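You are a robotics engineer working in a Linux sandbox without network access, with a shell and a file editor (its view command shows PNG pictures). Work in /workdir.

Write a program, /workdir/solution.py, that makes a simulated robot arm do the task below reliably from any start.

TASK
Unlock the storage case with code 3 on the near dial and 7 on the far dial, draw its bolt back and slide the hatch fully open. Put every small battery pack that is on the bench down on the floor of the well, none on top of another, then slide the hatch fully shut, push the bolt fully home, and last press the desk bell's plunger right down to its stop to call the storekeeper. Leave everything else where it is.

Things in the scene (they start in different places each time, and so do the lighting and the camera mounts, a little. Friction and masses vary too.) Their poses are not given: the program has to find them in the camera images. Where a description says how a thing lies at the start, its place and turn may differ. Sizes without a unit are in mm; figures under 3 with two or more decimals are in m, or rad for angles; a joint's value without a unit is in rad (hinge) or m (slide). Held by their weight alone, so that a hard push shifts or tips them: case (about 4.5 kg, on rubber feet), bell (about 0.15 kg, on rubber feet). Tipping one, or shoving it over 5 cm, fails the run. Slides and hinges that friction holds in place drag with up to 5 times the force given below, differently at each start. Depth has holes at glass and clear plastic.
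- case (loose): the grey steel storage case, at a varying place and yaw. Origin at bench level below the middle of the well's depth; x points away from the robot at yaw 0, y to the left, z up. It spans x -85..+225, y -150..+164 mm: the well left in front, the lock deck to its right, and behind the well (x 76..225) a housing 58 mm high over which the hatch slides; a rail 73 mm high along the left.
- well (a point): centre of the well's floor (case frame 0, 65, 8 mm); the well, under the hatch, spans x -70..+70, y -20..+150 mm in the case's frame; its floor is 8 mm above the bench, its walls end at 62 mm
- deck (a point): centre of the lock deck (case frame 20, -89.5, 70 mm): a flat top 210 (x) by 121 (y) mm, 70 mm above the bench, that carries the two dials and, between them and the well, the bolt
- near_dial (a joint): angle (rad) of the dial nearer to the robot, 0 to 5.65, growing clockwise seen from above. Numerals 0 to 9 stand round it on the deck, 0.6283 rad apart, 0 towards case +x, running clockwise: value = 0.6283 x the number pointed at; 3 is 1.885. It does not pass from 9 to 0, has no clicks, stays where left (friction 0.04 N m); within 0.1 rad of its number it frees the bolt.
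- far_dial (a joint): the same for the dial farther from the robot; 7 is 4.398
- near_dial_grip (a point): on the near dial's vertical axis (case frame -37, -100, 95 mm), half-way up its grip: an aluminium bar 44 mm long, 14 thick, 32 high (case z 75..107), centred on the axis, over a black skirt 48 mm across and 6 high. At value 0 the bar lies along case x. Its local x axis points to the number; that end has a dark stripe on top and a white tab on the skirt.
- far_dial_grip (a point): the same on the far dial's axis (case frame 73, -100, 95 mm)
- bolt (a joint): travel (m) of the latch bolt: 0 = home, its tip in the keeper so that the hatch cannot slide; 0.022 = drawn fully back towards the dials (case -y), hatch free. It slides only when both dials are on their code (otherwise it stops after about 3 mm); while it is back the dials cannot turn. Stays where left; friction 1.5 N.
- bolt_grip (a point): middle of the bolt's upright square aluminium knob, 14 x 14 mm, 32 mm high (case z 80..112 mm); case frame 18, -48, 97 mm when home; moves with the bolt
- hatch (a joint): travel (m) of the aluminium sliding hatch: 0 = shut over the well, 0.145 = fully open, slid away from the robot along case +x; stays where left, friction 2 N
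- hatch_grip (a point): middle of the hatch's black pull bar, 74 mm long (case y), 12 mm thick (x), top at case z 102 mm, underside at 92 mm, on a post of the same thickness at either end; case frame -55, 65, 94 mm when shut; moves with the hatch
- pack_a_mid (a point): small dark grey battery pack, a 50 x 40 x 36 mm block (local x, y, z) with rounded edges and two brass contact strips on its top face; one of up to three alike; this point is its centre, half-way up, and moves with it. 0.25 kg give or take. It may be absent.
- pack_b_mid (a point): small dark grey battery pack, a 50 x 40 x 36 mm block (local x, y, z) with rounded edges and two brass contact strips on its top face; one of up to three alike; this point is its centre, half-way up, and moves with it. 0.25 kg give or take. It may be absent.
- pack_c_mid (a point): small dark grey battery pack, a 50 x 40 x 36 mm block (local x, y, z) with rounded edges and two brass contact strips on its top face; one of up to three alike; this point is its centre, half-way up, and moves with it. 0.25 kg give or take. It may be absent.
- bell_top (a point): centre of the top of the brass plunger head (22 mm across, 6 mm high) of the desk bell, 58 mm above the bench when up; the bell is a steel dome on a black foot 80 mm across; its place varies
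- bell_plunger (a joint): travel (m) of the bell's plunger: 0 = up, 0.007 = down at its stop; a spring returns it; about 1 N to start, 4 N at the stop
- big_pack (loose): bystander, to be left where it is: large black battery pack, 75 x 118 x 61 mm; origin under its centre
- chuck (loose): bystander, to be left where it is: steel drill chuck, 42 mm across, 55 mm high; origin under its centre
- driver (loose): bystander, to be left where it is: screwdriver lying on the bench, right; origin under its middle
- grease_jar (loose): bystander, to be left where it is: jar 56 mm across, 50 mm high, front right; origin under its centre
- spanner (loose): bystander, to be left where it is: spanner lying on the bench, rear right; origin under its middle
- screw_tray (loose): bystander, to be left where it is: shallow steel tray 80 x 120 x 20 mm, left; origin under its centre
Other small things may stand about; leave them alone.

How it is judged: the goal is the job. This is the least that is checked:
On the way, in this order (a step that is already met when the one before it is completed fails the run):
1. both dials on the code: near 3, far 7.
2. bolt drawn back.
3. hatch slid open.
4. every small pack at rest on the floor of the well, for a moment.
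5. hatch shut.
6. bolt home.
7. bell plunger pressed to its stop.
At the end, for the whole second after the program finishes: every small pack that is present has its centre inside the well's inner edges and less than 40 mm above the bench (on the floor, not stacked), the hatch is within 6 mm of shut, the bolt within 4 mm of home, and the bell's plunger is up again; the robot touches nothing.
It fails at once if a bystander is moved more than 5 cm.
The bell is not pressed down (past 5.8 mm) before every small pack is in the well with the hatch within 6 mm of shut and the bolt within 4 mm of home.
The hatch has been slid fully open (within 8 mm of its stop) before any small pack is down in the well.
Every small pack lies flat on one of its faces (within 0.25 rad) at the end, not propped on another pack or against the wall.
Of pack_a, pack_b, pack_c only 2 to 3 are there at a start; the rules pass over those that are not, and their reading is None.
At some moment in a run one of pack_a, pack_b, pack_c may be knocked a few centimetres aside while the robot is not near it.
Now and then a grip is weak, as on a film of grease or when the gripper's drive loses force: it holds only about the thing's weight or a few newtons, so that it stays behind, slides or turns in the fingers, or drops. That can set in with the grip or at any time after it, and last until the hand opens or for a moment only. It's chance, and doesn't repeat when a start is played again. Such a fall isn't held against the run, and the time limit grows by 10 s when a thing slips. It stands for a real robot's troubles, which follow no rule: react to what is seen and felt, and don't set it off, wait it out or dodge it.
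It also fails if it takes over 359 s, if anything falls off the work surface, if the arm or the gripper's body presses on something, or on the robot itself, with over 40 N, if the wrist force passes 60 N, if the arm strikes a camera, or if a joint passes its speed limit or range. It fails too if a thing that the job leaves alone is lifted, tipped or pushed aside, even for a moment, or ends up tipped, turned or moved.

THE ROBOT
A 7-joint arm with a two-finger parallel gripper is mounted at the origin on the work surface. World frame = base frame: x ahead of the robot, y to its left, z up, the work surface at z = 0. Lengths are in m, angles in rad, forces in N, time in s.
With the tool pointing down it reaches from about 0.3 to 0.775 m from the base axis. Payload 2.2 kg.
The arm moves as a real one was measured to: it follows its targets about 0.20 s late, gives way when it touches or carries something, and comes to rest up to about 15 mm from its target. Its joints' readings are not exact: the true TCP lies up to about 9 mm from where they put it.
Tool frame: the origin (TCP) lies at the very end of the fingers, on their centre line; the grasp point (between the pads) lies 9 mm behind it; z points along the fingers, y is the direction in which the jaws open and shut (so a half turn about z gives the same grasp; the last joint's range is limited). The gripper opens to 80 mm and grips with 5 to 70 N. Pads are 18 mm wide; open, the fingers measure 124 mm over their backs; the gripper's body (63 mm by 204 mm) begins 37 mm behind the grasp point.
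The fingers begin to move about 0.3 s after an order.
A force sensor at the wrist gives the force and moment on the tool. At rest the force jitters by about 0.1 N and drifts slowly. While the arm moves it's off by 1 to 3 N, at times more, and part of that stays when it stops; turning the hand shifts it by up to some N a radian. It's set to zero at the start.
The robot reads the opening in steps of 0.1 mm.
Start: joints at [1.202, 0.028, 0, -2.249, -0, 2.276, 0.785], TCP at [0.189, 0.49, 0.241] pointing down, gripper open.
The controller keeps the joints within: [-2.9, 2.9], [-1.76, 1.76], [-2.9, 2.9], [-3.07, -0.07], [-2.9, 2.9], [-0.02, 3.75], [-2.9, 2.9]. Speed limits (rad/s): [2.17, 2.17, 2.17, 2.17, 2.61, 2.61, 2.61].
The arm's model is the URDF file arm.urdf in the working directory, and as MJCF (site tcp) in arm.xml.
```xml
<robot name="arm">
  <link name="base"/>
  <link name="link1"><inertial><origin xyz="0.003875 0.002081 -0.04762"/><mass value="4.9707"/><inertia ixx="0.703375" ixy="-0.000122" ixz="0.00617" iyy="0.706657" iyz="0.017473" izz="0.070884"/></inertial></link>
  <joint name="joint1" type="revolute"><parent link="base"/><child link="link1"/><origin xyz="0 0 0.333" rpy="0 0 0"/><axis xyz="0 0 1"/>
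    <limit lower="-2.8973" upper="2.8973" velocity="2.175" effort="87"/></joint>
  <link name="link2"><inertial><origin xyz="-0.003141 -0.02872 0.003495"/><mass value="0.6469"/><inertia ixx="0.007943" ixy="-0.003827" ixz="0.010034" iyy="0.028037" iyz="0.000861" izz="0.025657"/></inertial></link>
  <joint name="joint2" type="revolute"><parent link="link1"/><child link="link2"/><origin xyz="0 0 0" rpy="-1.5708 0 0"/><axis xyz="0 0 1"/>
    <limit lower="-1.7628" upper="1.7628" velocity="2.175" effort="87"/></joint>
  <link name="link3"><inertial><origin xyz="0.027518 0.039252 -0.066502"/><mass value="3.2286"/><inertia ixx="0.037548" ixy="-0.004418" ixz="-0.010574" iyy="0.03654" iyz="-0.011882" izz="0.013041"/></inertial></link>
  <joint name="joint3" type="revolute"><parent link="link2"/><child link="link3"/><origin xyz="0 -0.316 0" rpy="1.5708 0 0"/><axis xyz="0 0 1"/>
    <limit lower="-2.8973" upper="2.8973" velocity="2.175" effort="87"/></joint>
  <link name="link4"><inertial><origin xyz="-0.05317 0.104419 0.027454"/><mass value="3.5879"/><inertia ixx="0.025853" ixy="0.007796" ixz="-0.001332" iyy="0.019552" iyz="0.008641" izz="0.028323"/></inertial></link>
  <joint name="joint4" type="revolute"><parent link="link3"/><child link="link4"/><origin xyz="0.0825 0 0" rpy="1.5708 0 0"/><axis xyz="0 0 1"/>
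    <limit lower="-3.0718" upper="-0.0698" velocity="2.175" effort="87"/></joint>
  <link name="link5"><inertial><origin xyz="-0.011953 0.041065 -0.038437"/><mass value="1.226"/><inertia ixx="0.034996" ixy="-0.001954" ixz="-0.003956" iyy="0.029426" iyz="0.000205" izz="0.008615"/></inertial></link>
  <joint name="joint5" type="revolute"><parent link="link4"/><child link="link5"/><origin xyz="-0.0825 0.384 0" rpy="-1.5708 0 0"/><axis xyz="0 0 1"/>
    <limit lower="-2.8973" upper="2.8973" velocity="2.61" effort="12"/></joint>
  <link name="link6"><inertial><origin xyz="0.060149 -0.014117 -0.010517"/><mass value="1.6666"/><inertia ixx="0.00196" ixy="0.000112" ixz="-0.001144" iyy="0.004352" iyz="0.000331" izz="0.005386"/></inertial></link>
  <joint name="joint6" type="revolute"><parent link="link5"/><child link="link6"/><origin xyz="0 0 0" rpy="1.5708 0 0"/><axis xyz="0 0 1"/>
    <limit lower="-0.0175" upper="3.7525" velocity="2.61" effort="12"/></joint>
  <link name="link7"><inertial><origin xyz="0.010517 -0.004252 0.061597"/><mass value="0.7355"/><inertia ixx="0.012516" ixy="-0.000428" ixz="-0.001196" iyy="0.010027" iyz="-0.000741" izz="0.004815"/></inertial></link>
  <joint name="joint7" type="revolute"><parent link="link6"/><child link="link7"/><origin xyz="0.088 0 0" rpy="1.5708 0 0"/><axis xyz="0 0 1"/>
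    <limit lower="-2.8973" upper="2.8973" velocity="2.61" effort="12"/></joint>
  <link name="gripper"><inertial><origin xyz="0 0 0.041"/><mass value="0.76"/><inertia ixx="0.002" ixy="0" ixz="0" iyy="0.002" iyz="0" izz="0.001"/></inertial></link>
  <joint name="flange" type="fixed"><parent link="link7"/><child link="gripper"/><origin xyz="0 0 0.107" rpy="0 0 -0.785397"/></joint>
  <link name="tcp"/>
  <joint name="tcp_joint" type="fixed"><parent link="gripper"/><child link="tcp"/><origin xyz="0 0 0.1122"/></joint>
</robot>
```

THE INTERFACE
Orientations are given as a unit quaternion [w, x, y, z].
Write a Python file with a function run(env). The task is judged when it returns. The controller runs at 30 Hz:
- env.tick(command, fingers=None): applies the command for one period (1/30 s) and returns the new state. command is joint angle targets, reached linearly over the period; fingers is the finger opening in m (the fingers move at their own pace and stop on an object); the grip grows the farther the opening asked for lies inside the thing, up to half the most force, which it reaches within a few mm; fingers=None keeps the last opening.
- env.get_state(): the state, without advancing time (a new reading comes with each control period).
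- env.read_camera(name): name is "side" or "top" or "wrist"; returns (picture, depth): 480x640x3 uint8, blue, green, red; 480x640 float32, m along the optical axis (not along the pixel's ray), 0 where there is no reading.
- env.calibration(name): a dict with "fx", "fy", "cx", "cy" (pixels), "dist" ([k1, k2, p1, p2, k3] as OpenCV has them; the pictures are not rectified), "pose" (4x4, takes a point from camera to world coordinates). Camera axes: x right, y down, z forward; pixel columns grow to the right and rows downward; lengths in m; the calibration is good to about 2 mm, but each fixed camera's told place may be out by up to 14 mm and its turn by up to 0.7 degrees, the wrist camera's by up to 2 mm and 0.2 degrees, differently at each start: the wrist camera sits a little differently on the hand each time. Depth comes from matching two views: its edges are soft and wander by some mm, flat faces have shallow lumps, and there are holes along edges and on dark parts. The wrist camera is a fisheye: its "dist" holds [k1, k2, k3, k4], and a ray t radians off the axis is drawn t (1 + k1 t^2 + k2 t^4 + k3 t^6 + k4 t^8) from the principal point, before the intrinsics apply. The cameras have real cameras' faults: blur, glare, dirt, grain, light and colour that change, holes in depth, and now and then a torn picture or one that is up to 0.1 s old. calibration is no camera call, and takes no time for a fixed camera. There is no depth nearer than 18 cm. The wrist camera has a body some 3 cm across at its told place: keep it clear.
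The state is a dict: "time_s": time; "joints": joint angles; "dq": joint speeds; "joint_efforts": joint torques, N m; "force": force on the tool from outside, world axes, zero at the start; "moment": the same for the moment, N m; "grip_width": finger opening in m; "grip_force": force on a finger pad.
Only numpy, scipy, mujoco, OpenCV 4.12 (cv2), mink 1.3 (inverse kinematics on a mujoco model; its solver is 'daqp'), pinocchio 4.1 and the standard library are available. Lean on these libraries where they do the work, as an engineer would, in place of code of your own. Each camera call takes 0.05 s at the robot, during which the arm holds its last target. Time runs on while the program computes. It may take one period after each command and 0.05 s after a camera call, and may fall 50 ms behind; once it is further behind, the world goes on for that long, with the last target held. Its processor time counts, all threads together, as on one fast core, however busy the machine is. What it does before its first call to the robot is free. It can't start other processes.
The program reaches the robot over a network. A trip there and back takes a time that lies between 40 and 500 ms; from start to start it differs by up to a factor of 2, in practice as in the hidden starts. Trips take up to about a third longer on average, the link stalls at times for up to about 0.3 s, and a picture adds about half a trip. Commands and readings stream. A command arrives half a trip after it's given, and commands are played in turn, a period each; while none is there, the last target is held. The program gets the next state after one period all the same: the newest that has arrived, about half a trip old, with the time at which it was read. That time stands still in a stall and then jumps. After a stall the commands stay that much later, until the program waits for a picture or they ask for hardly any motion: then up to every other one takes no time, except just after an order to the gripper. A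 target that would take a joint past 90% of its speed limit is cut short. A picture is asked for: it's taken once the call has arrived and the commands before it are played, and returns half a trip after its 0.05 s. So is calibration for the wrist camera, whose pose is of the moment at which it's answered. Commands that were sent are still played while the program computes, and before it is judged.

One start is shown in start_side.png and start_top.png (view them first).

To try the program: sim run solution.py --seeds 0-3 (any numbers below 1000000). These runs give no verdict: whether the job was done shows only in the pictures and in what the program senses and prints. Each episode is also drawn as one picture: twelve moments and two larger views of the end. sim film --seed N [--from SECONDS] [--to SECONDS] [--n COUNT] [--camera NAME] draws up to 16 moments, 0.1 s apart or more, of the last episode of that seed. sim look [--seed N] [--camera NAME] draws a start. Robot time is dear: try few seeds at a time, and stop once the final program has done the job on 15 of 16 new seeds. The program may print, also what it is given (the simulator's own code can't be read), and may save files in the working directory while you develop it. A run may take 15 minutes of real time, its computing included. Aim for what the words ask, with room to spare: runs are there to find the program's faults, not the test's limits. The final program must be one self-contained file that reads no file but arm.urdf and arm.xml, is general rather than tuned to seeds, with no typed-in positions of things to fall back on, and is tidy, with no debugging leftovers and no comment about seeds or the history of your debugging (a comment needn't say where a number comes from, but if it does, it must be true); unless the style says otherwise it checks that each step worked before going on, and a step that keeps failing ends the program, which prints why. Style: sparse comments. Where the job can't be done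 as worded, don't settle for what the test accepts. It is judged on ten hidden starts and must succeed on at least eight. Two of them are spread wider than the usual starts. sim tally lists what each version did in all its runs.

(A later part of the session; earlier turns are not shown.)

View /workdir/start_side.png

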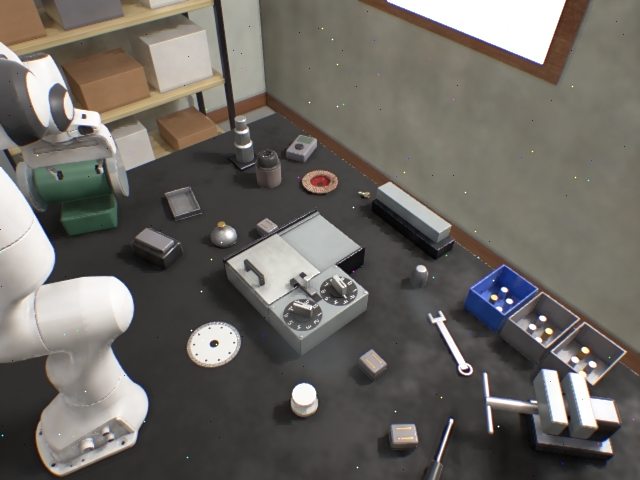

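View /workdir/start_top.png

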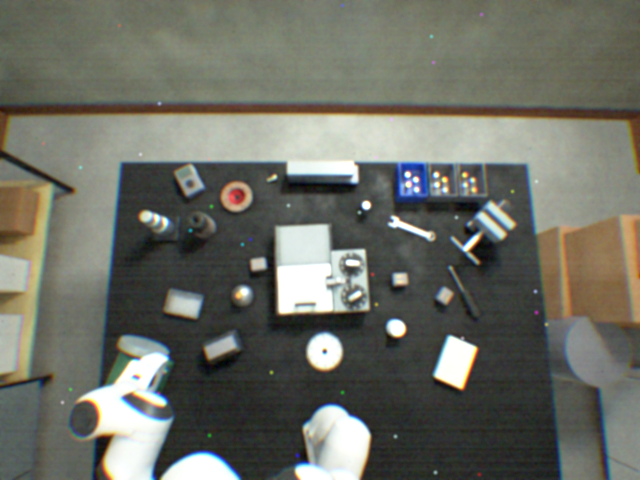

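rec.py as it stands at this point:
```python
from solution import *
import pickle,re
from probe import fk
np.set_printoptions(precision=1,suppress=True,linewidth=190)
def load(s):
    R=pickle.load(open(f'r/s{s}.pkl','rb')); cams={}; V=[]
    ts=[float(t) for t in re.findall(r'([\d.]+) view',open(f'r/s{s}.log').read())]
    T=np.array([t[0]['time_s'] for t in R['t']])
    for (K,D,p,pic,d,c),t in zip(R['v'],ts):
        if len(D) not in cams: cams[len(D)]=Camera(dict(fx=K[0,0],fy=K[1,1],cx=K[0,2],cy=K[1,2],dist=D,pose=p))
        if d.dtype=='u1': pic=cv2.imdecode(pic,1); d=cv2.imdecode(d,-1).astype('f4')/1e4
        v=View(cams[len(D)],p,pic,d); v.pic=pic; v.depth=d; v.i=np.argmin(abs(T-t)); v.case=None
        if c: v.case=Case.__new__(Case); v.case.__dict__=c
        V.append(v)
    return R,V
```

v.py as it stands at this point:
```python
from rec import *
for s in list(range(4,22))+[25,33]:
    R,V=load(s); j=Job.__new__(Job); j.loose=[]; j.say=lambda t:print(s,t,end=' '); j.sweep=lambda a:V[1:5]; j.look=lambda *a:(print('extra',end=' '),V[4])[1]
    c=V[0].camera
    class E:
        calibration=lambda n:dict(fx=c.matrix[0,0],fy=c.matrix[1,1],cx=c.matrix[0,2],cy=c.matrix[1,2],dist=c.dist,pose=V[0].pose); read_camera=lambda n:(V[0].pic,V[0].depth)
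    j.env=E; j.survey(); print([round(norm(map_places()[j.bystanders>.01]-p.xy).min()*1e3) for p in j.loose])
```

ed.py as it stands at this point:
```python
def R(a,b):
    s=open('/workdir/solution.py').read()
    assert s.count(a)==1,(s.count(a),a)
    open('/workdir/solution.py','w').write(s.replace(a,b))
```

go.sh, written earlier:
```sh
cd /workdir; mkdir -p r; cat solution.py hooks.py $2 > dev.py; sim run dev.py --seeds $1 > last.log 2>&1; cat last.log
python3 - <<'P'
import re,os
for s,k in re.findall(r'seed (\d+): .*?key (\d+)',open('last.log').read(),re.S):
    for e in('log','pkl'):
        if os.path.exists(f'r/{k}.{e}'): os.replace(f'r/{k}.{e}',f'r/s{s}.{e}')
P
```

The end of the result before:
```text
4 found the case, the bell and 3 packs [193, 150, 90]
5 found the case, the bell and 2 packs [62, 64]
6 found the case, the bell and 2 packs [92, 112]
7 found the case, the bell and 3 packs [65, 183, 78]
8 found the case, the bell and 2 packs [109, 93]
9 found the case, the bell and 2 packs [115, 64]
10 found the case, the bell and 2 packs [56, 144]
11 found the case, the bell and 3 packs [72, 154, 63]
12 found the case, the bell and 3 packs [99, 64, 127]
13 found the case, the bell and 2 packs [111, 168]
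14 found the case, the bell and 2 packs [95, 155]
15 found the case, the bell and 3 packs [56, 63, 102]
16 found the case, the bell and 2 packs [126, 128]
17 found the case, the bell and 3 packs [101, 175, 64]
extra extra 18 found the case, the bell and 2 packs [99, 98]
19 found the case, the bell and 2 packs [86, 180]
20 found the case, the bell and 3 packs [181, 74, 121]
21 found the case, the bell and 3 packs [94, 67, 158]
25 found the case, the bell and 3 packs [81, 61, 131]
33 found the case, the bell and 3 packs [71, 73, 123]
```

```bash
cd /workdir; grep -e packs r/s18.log|head -12; cat > v.py <<'E'
from rec import *
R,V=load(18); P=np.vstack([v.near(v.pose[:2,3],.42) for v in V[1:5]]); c=Case(height_map(P))
for l in pack_sized_lumps(P,c): print(l*1e3,[(len(q:=v.near(l,.008)),int((q[:,2]<.005).sum())) for v in V[:6]])
cv2.imwrite('m.png',np.vstack([np.hstack([V[i].pic for i in r]) for r in ((1,2),(3,4))]))
E
python3 v.py
```

View /workdir/m.png

```text
  10.2 packs [[411, 272, 36, 3054, 36, 0]] []
  10.2 packs [[409, 268, 36, 3054, 36, 0]] []
  10.2 packs [[338, -409, 36, 698, 36, 0], [623, -306, 36, 1963, 36, 0]] []
  10.2 packs [[338, -413, 36, 698, 36, 0], [623, -310, 36, 2007, 36, 0]] []
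  10.2 ## found the case, the bell and 3 packs
  90.6 packs [[381, 224, 36, 2967, 36, 0]] []
  90.6 ## 0 of 3 packs in the well
  93.9 packs [[336, -412, 36, 654, 36, 0]] []
 116.7 packs [[382, 225, 36, 2923, 36, 0], [522, 67, 44, 3011, 36, 3]] [array([-30.2,  33.5])]
 116.7 ## 1 of 3 packs in the well
 119.9 packs [[625, -309, 36, 1963, 36, 0]] []
 137.1 packs [[522, 67, 44, 3011, 36, 10], [536, 137, 48, 2967, 40, 18]] [array([-29.9,  34.4]), array([-24.4, 105.4])]
[ 339.7 -410.1] [(15, 0), (0, 0), (13, 0), (32, 0), (74, 0), (48, 0)]
[383.1 218.4] [(16, 16), (44, 44), (59, 59), (25, 1), (0, 0), (14, 0)]
[410.5 270. ] [(14, 0), (62, 0), (65, 0), (16, 16), (0, 0), (12, 9)]
[ 620.3 -307.5] [(12, 0), (0, 0), (0, 0), (52, 0), (50, 0), (9, 0)]
[632.5 277.1] [(22, 0), (83, 0), (73, 0), (8, 0), (0, 0), (19, 0)]
```

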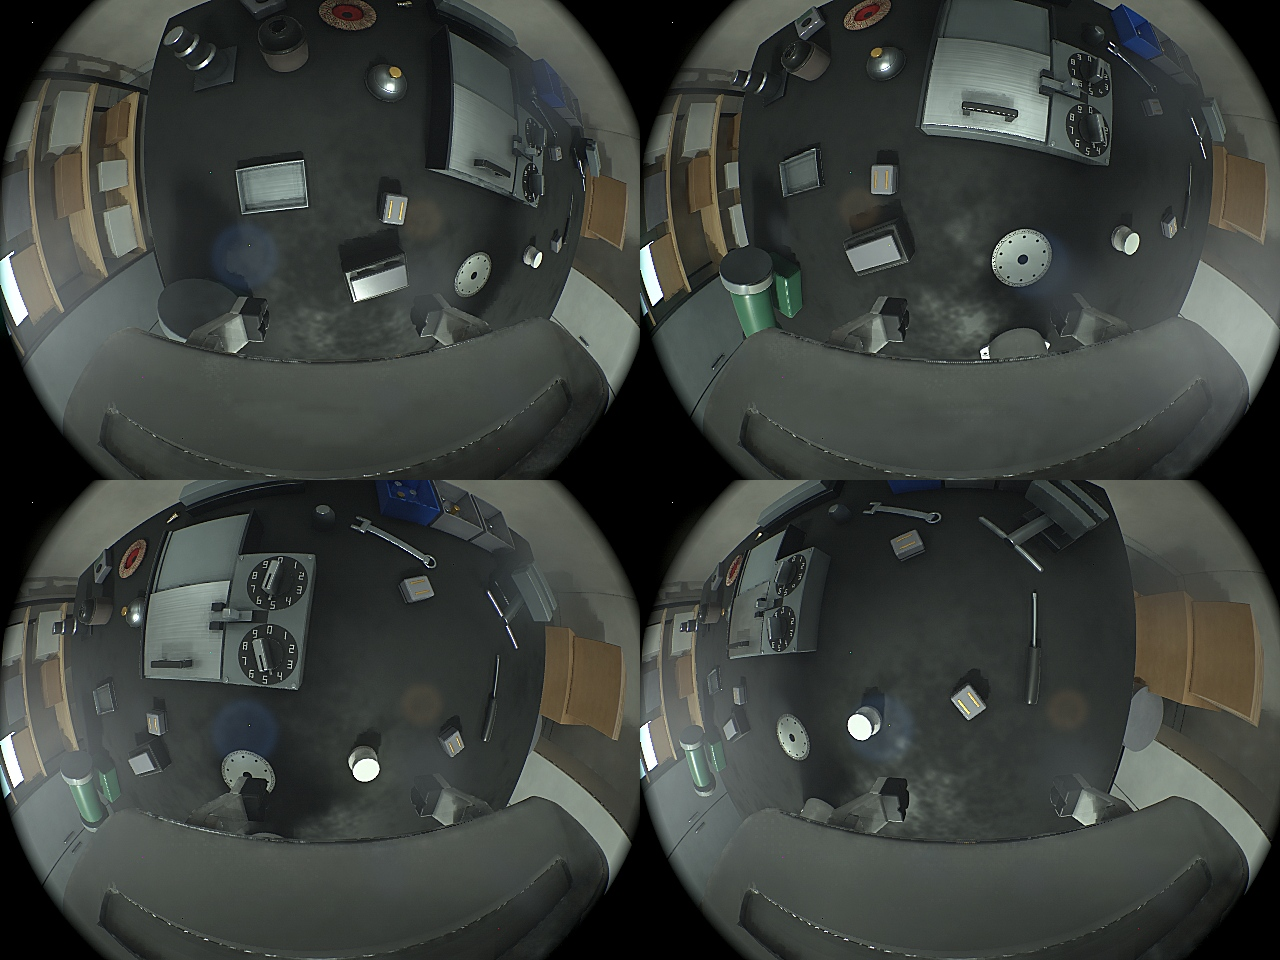

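```bash
cd /workdir; python3 - <<'E'
from ed import R
R('''            for lump in pack_sized_lumps(points, self.case) + pack_sized_lumps(overview, self.case):
''','''            lumps = pack_sized_lumps(points, self.case) + pack_sized_lumps(overview, self.case)
            for lump in lumps + [pack.xy for pack in sightings]:
''')
E
md5sum solution.py; time sim run solution.py --seeds 1000-1007 | tee f1.log
```

```text
1c0afc2c1afb733337f84acac4dfa047  solution.py
seed 1000: ran (204.47 s, 3.12 s of it while the program computed)
  peaks (forces smoothed over 0.04 s; joint_speed as a share of its limit): {'wrist_N': 14.55, 'joint_speed': 0.63}
  printed:
      10.9 s  found the case, the bell and 3 packs
      24.1 s  dials read near 4.52, far 2.98
      49.7 s  dials read near 3.00, far 7.00
      62.6 s  bolt at 22.0 mm after 11.7 N
      80.4 s  hatch at 143.4 mm after 14.5 N
      82.2 s  0 of 3 packs in the well
     109.4 s  1 of 3 packs in the well
     135.1 s  2 of 3 packs in the well
     161.8 s  3 of 3 packs in the well
     179.8 s  hatch at 1.9 mm after 14.7 N
     192.6 s  bolt at 0.4 mm after 11.5 N
     202.9 s  bell pressed 6.7 mm with 11.3 N
     202.9 s  done
seed 1001: ran (164.75 s, 2.16 s of it while the program computed)
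  peaks (forces smoothed over 0.04 s; joint_speed as a share of its limit): {'wrist_N': 15.42, 'joint_speed': 0.61}
  printed:
       9.8 s  found the case, the bell and 2 packs
      20.6 s  dials read near 7.45, far 3.31
      47.7 s  dials read near 3.00, far 7.01
      59.8 s  bolt at 22.0 mm after 11.9 N
      74.9 s  hatch at 143.6 mm after 14.4 N
      76.5 s  0 of 2 packs in the well
     100.5 s  1 of 2 packs in the well
     125.8 s  2 of 2 packs in the well
     140.7 s  hatch at 1.3 mm after 15.0 N
     153.3 s  bolt at 0.5 mm after 11.7 N
     163.2 s  bell pressed 7.4 mm with 9.7 N
     163.2 s  done
seed 1002: ran (189.14 s, 3.1 s of it while the program computed)
  peaks (forces smoothed over 0.04 s; joint_speed as a share of its limit): {'wrist_N': 14.7, 'joint_speed': 0.61}
  printed:
      10.3 s  found the case, the bell and 2 packs
      22.7 s  dials read near 4.55, far 2.20
      48.2 s  dials read near 3.00, far 6.99
      61.1 s  bolt at 22.0 mm after 11.8 N
      76.8 s  hatch at 144.1 mm after 14.4 N
      78.6 s  0 of 2 packs in the well
     103.3 s  1 of 2 packs in the well
     114.5 s  setting the pack down for a better grip
     126.5 s  1 of 2 packs in the well
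     149.4 s  2 of 2 packs in the well
     165.9 s  hatch at 1.7 mm after 14.3 N
     178.4 s  bolt at 0.4 mm after 11.4 N
     187.4 s  bell pressed 7.8 mm with 9.9 N
     187.4 s  done
seed 1003: ran (199.57 s, 3.27 s of it while the program computed)
  peaks (forces smoothed over 0.04 s; joint_speed as a share of its limit): {'wrist_N': 14.72, 'joint_speed': 0.62}
  printed:
      13.3 s  found the case, the bell and 3 packs
      24.3 s  dials read near 6.06, far 4.53
      49.7 s  dials read near 2.99, far 6.99
      62.5 s  bolt at 22.0 mm after 11.6 N
      78.9 s  hatch at 142.6 mm after 14.5 N
      80.6 s  0 of 3 packs in the well
     105.8 s  1 of 3 packs in the well
     133.2 s  2 of 3 packs in the well
     158.6 s  3 of 3 packs in the well
     173.7 s  hatch at 1.6 mm after 14.2 N
     187.8 s  bolt at 0.4 mm after 11.8 N
     198.0 s  bell pressed 7.3 mm with 10.5 N
     198.0 s  done
seed 1004: ran (171.07 s, 2.35 s of it while the program computed)
  peaks (forces smoothed over 0.04 s; joint_speed as a share of its limit): {'wrist_N': 14.74, 'joint_speed': 0.62}
  printed:
      10.8 s  found the case, the bell and 2 packs
      23.7 s  dials read near 4.73, far 2.04
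      50.1 s  dials read near 3.00, far 6.98
      63.1 s  bolt at 20.6 mm after 11.0 N
      79.5 s  hatch at 143.1 mm after 14.7 N
      81.2 s  0 of 2 packs in the well
     105.6 s  1 of 2 packs in the well
     127.9 s  2 of 2 packs in the well
     145.1 s  hatch at 2.2 mm after 14.6 N
     159.1 s  bolt at 0.1 mm after 10.6 N
     169.5 s  bell pressed 7.4 mm with 10.8 N
     169.5 s  done
seed 1005: ran (193.56 s, 3.89 s of it while the program computed)
  peaks (forces smoothed over 0.04 s; joint_speed as a share of its limit): {'wrist_N': 16.52, 'joint_speed': 0.63}
  printed:
       9.9 s  found the case, the bell and 3 packs
      22.1 s  dials read near 7.12, far 2.12
      49.5 s  dials read near 3.00, far 6.99
      62.7 s  bolt at 22.0 mm after 11.9 N
      78.3 s  hatch at 143.1 mm after 15.6 N
      80.0 s  0 of 3 packs in the well
     107.4 s  1 of 3 packs in the well
     132.7 s  2 of 3 packs in the well
     154.3 s  3 of 3 packs in the well
     169.7 s  hatch at 1.1 mm after 16.1 N
     183.6 s  bolt at 0.7 mm after 11.9 N
     192.0 s  bell pressed 6.5 mm with 11.4 N
     192.0 s  done
seed 1006: ran (211.26 s, 3.58 s of it while the program computed)
  peaks (forces smoothed over 0.04 s; joint_speed as a share of its limit): {'wrist_N': 14.39, 'joint_speed': 0.63}
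  printed:
      11.7 s  found the case, the bell and 3 packs
      24.3 s  dials read near 6.13, far 3.74
      51.6 s  dials read near 3.01, far 7.00
      65.9 s  bolt at 22.0 mm after 11.2 N
      82.9 s  hatch at 144.0 mm after 14.3 N
      85.0 s  0 of 3 packs in the well
     112.2 s  1 of 3 packs in the well
     137.3 s  2 of 3 packs in the well
     168.1 s  3 of 3 packs in the well
     185.7 s  hatch at 1.7 mm after 14.3 N
     200.0 s  bolt at 0.8 mm after 11.2 N
     209.6 s  bell pressed 7.1 mm with 10.0 N
     209.6 s  done
seed 1007: ran (204.37 s, 3.18 s of it while the program computed)
  peaks (forces smoothed over 0.04 s; joint_speed as a share of its limit): {'wrist_N': 14.66, 'joint_speed': 0.62}
  printed:
      11.0 s  found the case, the bell and 3 packs
      23.6 s  dials read near 5.84, far 4.66
      49.5 s  dials read near 3.01, far 7.00
      62.5 s  bolt at 22.0 mm after 11.8 N
      79.9 s  hatch at 143.3 mm after 14.5 N
      81.8 s  0 of 3 packs in the well
     108.8 s  1 of 3 packs in the well
     136.4 s  2 of 3 packs in the well
     163.4 s  3 of 3 packs in the well
     180.5 s  hatch at 1.4 mm after 14.7 N
     193.5 s  bolt at 1.3 mm after 11.9 N
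     202.7 s  bell pressed 7.3 mm with 9.8 N
     202.7 s  done
seed 1000 drawn, picture: /workdir/pics/film_77_1000.png
seed 1001 drawn, picture: /workdir/pics/film_77_1001.png
seed 1002 drawn, picture: /workdir/pics/film_77_1002.png
seed 1003 drawn, picture: /workdir/pics/film_77_1003.png
seed 1004 drawn, picture: /workdir/pics/film_77_1004.png
seed 1005 drawn, picture: /workdir/pics/film_77_1005.png
seed 1006 drawn, picture: /workdir/pics/film_77_1006.png
seed 1007 drawn, picture: /workdir/pics/film_77_1007.png
8 run

real	9m0.135s
user	0m0.035s
sys	0m0.008s
```

```bash
cd /workdir; sim run solution.py --seeds 1008-1015 | tee f2.log; python3 - <<'E'
import cv2,glob,numpy as np
for n,r in enumerate((range(1000,1008),range(1008,1016))):
    out=[]
    for s in r:
        im=cv2.imread(glob.glob(f'pics/film_*_{s}.png')[0])
        a=cv2.resize(im[30:225,60:300],(440,358),interpolation=2); b=cv2.resize(im[480:675,960:1200],(440,358),interpolation=2)
        o=np.hstack([a,b]); cv2.putText(o,str(s),(5,20),0,.7,(0,255,255),2); out.append(o)
    cv2.imwrite(f'm{n}.png',np.vstack([np.hstack(out[i:i+2]) for i in range(0,8,2)]))
E
```

View /workdir/m0.png

View /workdir/m1.png

```text
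seed 1008: ran (175.04 s, 2.42 s of it while the program computed)
  peaks (forces smoothed over 0.04 s; joint_speed as a share of its limit): {'wrist_N': 14.86, 'joint_speed': 0.62}
  printed:
      10.1 s  found the case, the bell and 2 packs
      22.1 s  dials read near 5.67, far 3.20
      48.1 s  dials read near 2.99, far 7.00
      61.4 s  bolt at 22.0 mm after 10.7 N
      79.2 s  hatch at 143.4 mm after 14.8 N
      80.9 s  0 of 2 packs in the well
     108.0 s  1 of 2 packs in the well
     135.3 s  2 of 2 packs in the well
     149.7 s  hatch at 1.8 mm after 14.1 N
     163.1 s  bolt at 0.7 mm after 12.1 N
     173.5 s  bell pressed 7.1 mm with 9.9 N
     173.5 s  done
seed 1009: ran (196.11 s, 3.0 s of it while the program computed)
  peaks (forces smoothed over 0.04 s; joint_speed as a share of its limit): {'wrist_N': 15.48, 'joint_speed': 0.63}
  printed:
      13.8 s  found the case, the bell and 2 packs
      24.2 s  dials read near 7.76, far 3.48
      52.2 s  dials read near 3.00, far 7.00
      65.1 s  bolt at 22.0 mm after 10.7 N
      82.0 s  hatch at 143.7 mm after 14.0 N
      83.7 s  0 of 2 packs in the well
     107.0 s  1 of 2 packs in the well
     120.4 s  the pack did not come along
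     123.8 s  1 of 2 packs in the well
     154.1 s  2 of 2 packs in the well
     170.8 s  hatch at 1.5 mm after 14.7 N
     184.1 s  bolt at 0.1 mm after 11.4 N
     194.5 s  bell pressed 7.3 mm with 9.9 N
     194.5 s  done
seed 1010: ran (177.61 s, 2.66 s of it while the program computed)
  peaks (forces smoothed over 0.04 s; joint_speed as a share of its limit): {'wrist_N': 15.31, 'joint_speed': 0.62}
  printed:
      10.7 s  found the case, the bell and 2 packs
      22.4 s  dials read near 4.55, far 3.10
      47.9 s  dials read near 3.00, far 7.00
      61.9 s  bolt at 22.0 mm after 12.9 N
      78.7 s  hatch at 143.2 mm after 14.7 N
      80.5 s  0 of 2 packs in the well
     107.5 s  1 of 2 packs in the well
     132.6 s  2 of 2 packs in the well
     150.7 s  hatch at 1.1 mm after 14.9 N
     164.7 s  bolt at 0.4 mm after 11.1 N
     176.0 s  bell pressed 7.0 mm with 11.0 N
     176.0 s  done
seed 1011: ran (221.25 s, 3.25 s of it while the program computed)
  peaks (forces smoothed over 0.04 s; joint_speed as a share of its limit): {'wrist_N': 14.83, 'joint_speed': 0.61}
  printed:
      14.7 s  found the case, the bell and 2 packs
      26.1 s  dials read near 6.52, far 3.31
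      53.5 s  dials read near 2.98, far 7.00
      68.3 s  bolt at 22.0 mm after 11.5 N
      83.8 s  hatch at 145.0 mm after 14.4 N
      85.8 s  0 of 2 packs in the well
     101.0 s  the pack did not come along
     105.1 s  0 of 2 packs in the well
     121.4 s  the pack did not come along
     125.5 s  0 of 2 packs in the well
     154.4 s  1 of 2 packs in the well
     177.3 s  2 of 2 packs in the well
     194.6 s  hatch at 1.2 mm after 14.6 N
     208.8 s  bolt at 0.8 mm after 10.9 N
     219.6 s  bell pressed 7.3 mm with 9.4 N
     219.6 s  done
seed 1012: ran (218.97 s, 4.21 s of it while the program computed)
  peaks (forces smoothed over 0.04 s; joint_speed as a share of its limit): {'wrist_N': 14.95, 'joint_speed': 0.63}
  printed:
      10.5 s  found the case, the bell and 3 packs
      22.9 s  dials read near 7.15, far 3.01
      51.4 s  dials read near 2.99, far 6.99
      64.5 s  bolt at 22.0 mm after 11.0 N
      80.3 s  hatch at 143.4 mm after 14.4 N
      82.0 s  0 of 3 packs in the well
      96.5 s  the pack did not come along
     100.2 s  0 of 3 packs in the well
     126.8 s  1 of 3 packs in the well
     154.7 s  2 of 3 packs in the well
     178.4 s  3 of 3 packs in the well
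     192.9 s  hatch at 2.6 mm after 14.7 N
     207.4 s  bolt at 0.9 mm after 12.1 N
     217.4 s  bell pressed 6.8 mm with 11.7 N
     217.4 s  done
seed 1013: ran (206.1 s, 3.22 s of it while the program computed)
  peaks (forces smoothed over 0.04 s; joint_speed as a share of its limit): {'wrist_N': 16.54, 'joint_speed': 0.62}
  printed:
      11.1 s  found the case, the bell and 3 packs
      23.6 s  dials read near 5.12, far 4.98
      49.4 s  dials read near 3.02, far 6.99
      62.9 s  bolt at 22.0 mm after 9.5 N
      79.5 s  hatch at 143.5 mm after 15.3 N
      81.3 s  0 of 3 packs in the well
     107.0 s  1 of 3 packs in the well
     134.3 s  2 of 3 packs in the well
     163.3 s  3 of 3 packs in the well
     179.5 s  hatch at 2.0 mm after 16.3 N
     194.0 s  bolt at 0.0 mm after 11.0 N
     204.5 s  bell pressed 7.5 mm with 10.1 N
     204.5 s  done
seed 1014: ran (197.88 s, 3.44 s of it while the program computed)
  peaks (forces smoothed over 0.04 s; joint_speed as a share of its limit): {'wrist_N': 15.23, 'joint_speed': 0.63}
  printed:
      10.0 s  found the case, the bell and 3 packs
      22.0 s  dials read near 6.55, far 1.94
      49.4 s  dials read near 2.98, far 7.01
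      62.5 s  bolt at 22.0 mm after 11.8 N
      77.9 s  hatch at 143.2 mm after 14.3 N
      79.5 s  0 of 3 packs in the well
     106.2 s  1 of 3 packs in the well
     131.4 s  2 of 3 packs in the well
     158.7 s  3 of 3 packs in the well
     173.9 s  hatch at 1.3 mm after 14.7 N
     187.1 s  bolt at 1.2 mm after 12.0 N
     196.3 s  bell pressed 7.0 mm with 11.1 N
     196.3 s  done
seed 1015: ran (201.01 s, 2.98 s of it while the program computed)
  peaks (forces smoothed over 0.04 s; joint_speed as a share of its limit): {'wrist_N': 14.96, 'joint_speed': 0.63}
  printed:
      10.1 s  found the case, the bell and 3 packs
      22.3 s  dials read near 7.70, far 2.87
      50.2 s  dials read near 3.02, far 6.98
      62.7 s  bolt at 22.0 mm after 11.9 N
      79.3 s  hatch at 143.7 mm after 14.4 N
      81.0 s  0 of 3 packs in the well
     105.6 s  1 of 3 packs in the well
     132.4 s  2 of 3 packs in the well
     161.0 s  3 of 3 packs in the well
     177.0 s  hatch at 0.6 mm after 15.1 N
     189.4 s  bolt at 0.6 mm after 11.7 N
     199.4 s  bell pressed 7.1 mm with 10.6 N
     199.4 s  done
seed 1008 drawn, picture: /workdir/pics/film_85_1008.png
seed 1009 drawn, picture: /workdir/pics/film_85_1009.png
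seed 1010 drawn, picture: /workdir/pics/film_85_1010.png
seed 1011 drawn, picture: /workdir/pics/film_85_1011.png
seed 1012 drawn, picture: /workdir/pics/film_85_1012.png
seed 1013 drawn, picture: /workdir/pics/film_85_1013.png
seed 1014 drawn, picture: /workdir/pics/film_85_1014.png
seed 1015 drawn, picture: /workdir/pics/film_85_1015.png
8 run
```

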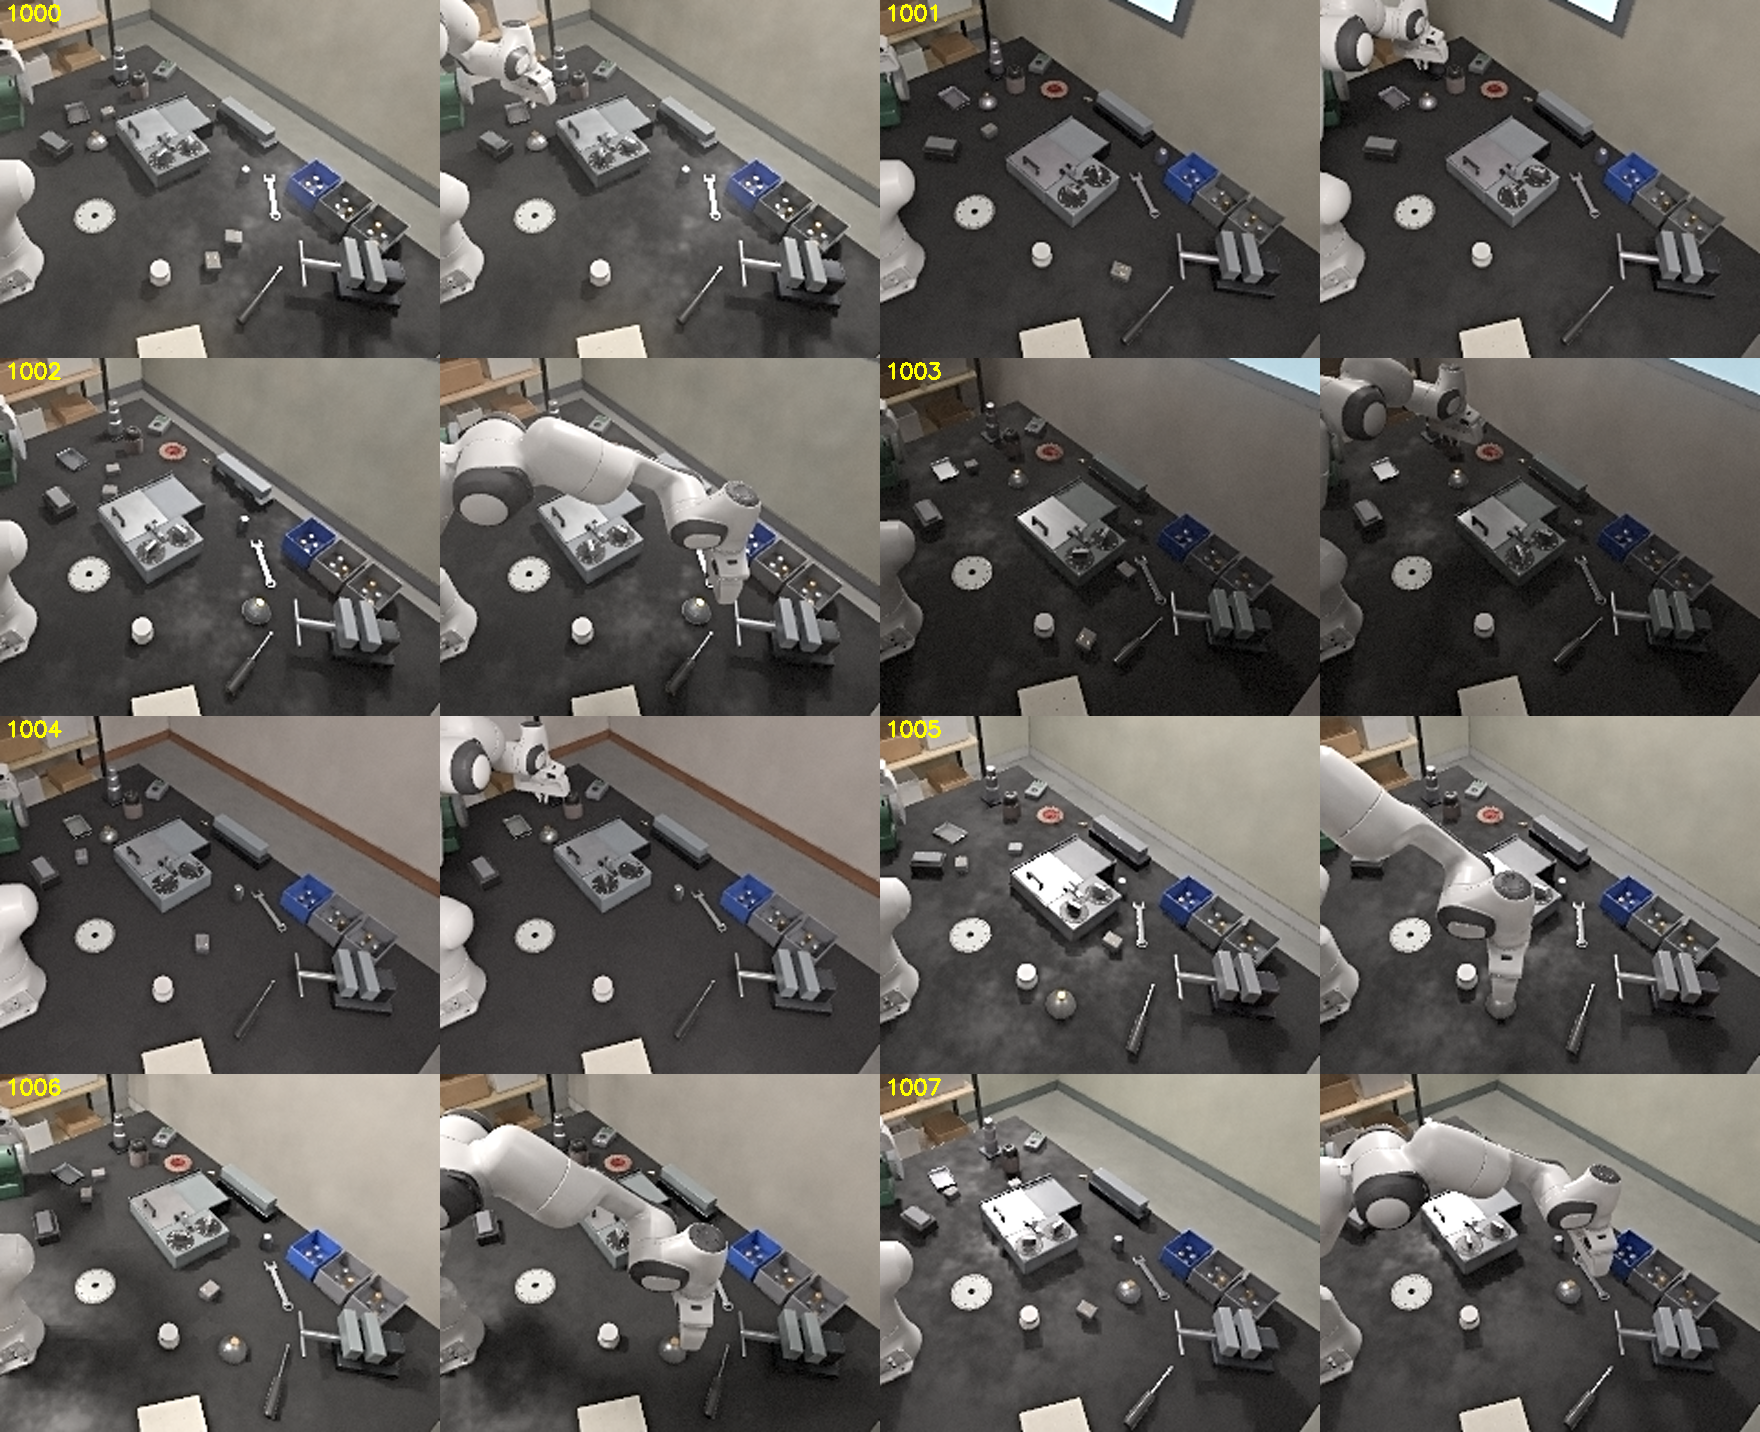

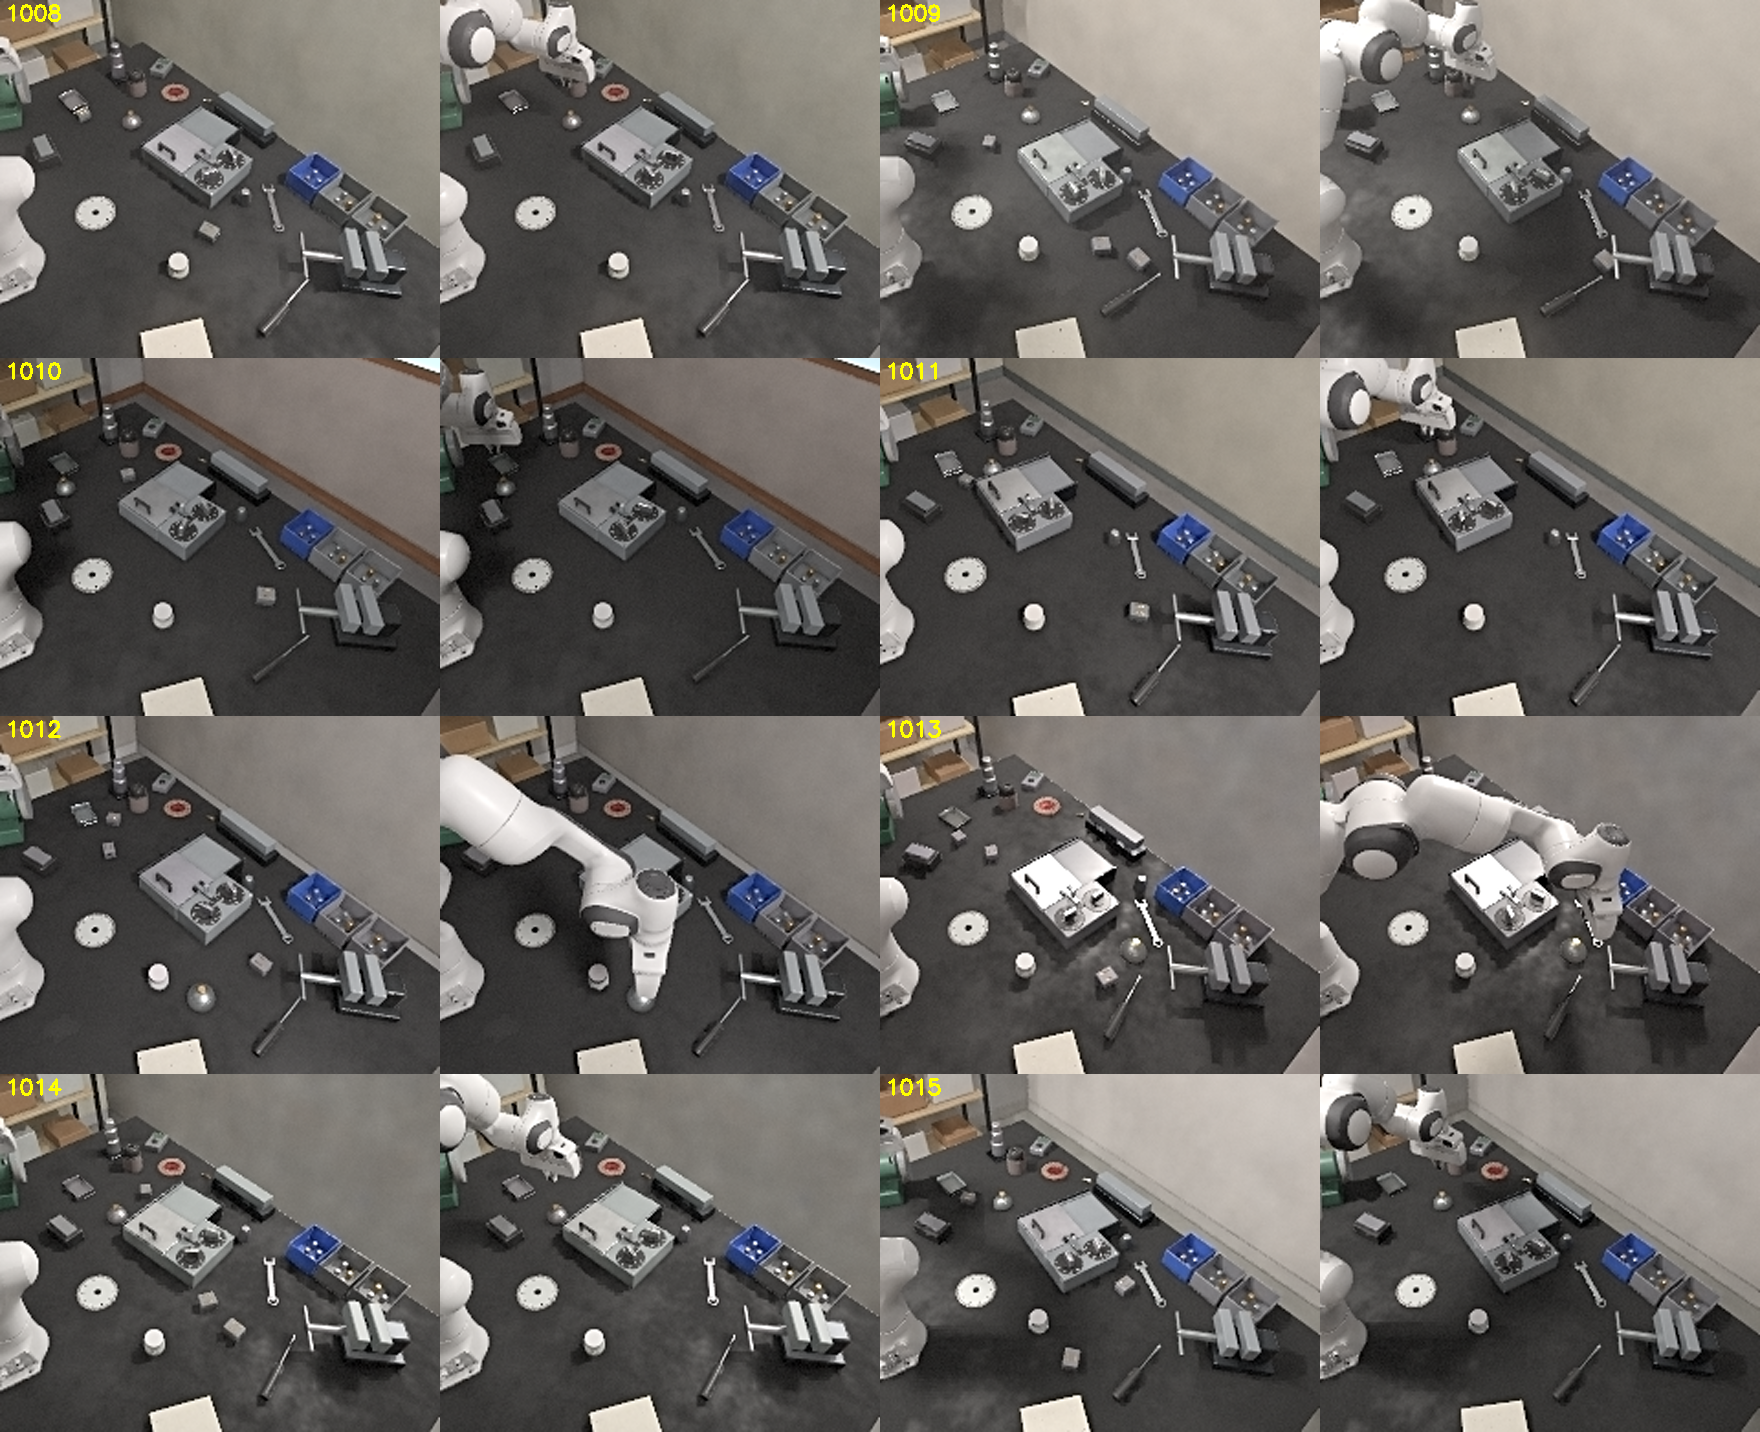

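```bash
cd /workdir; cat > inj2.py <<'E'

def stop(s): raise StepFailed('survey test over')
Job.gauge_fingertips=stop
E
bash go.sh 1009,1011,1003 inj2.py >/dev/null; for s in 1009 1011 1003; do grep -v bells r/s$s.log; done; cat > v.py <<'E'
from rec import *
for s in (1003,1011,1009):
  R,V=load(s); P=np.vstack([v.near(v.pose[:2,3],.42) for v in V[1:5]]); c=Case(height_map(P))
  print([l*1e3 for l in pack_sized_lumps(P,c)],[l*1e3 for l in pack_sized_lumps(V[0].points,c)],V[5].pose[:3,3]*1e3)
f=lambda h:cv2.resize(cv2.applyColorMap(np.clip((h/.1+.15)*220,0,255).astype('u1')[230:140:-1,170:50:-1],cv2.COLORMAP_TURBO),(640,480),interpolation=0)
cv2.imwrite('m.png',np.vstack([np.hstack([V[i].pic,f(height_map(V[i].points))]) for i in (3,4,5)]))
E
python3 v.py
```

View /workdir/m.png

```text
   0.2 trip 0.25
   0.2 view 0
   3.2 view 1
   5.6 view 2
   8.1 view 3
  10.5 view 4
  10.5 packs [[444, 236, 36, 785, 36, 0]] []
  10.5 packs [[441, 232, 36, 785, 36, 0]] []
  10.5 packs [[487, -311, 36, 2618, 36, 0]] []
  10.5 packs [[486, -314, 36, 2618, 36, 0]] []
  13.9 view 5
  13.9 packs [[489, -315, 36, 2574, 36, 0]] []
  13.9 view 6
  13.9 ## found the case, the bell and 2 packs
  13.9 ## giving up: survey test over
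   0.2 trip 0.25
   0.2 view 0
   3.5 view 1
   6.0 view 2
   8.7 view 3
  11.3 view 4
  11.3 packs [[460, 367, 36, 1963, 36, 0]] []
  11.3 packs [[457, 365, 36, 1920, 36, 0]] []
  11.3 packs [[536, -307, 36, 2269, 36, 0]] []
  11.3 packs [[536, -312, 36, 2225, 36, 0]] []
  14.6 view 5
  14.6 packs [[538, -311, 36, 2225, 36, 0]] []
  14.6 view 6
  14.6 ## found the case, the bell and 2 packs
  14.6 ## giving up: survey test over
   0.2 trip 0.25
   0.2 view 0
   3.1 view 1
   5.4 view 2
   7.8 view 3
  10.2 view 4
  10.2 packs [[500, 452, 36, 2967, 36, 0]] []
  10.2 packs [] []
  10.2 packs [[383, -362, 36, 349, 36, 0], [622, -278, 36, 1658, 36, 0]] []
  10.2 packs [[307, -335, 36, 305, 36, 0], [621, -283, 36, 1571, 36, 0]] []
  13.4 view 5
  13.4 packs [[306, -333, 36, 349, 36, 0], [619, -282, 36, 1614, 36, 0]] []
  13.4 view 6
  13.4 ## found the case, the bell and 3 packs
  13.4 ## giving up: survey test over
[array([ 308.8, -335.9]), array([ 384.7, -359.7]), array([499.2, 449.3]), array([597. , 274.9]), array([ 619.9, -279.3])] [array([ 389. , -361.1]), array([511.1, 459.2]), array([610., 279.]), array([ 632.1, -276.2])] [ 386.5 -357.7  342.3]
[array([458.8, 364.8]), array([ 534.8, -308.7]), array([568.9, 369.8])] [array([477.4, 370.3]), array([ 576.1, -382.9]), array([590.5, 369.3])] [ 577.2 -380.6  341.1]
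[array([442.9, 231.8]), array([ 486.3, -312.4]), array([645.6, 275.5])] [array([439.9, 224.1]), array([ 486.9, -321. ]), array([ 547.6, -414.7]), array([647.5, 268. ])] [ 549.  -412.2  341. ]
```

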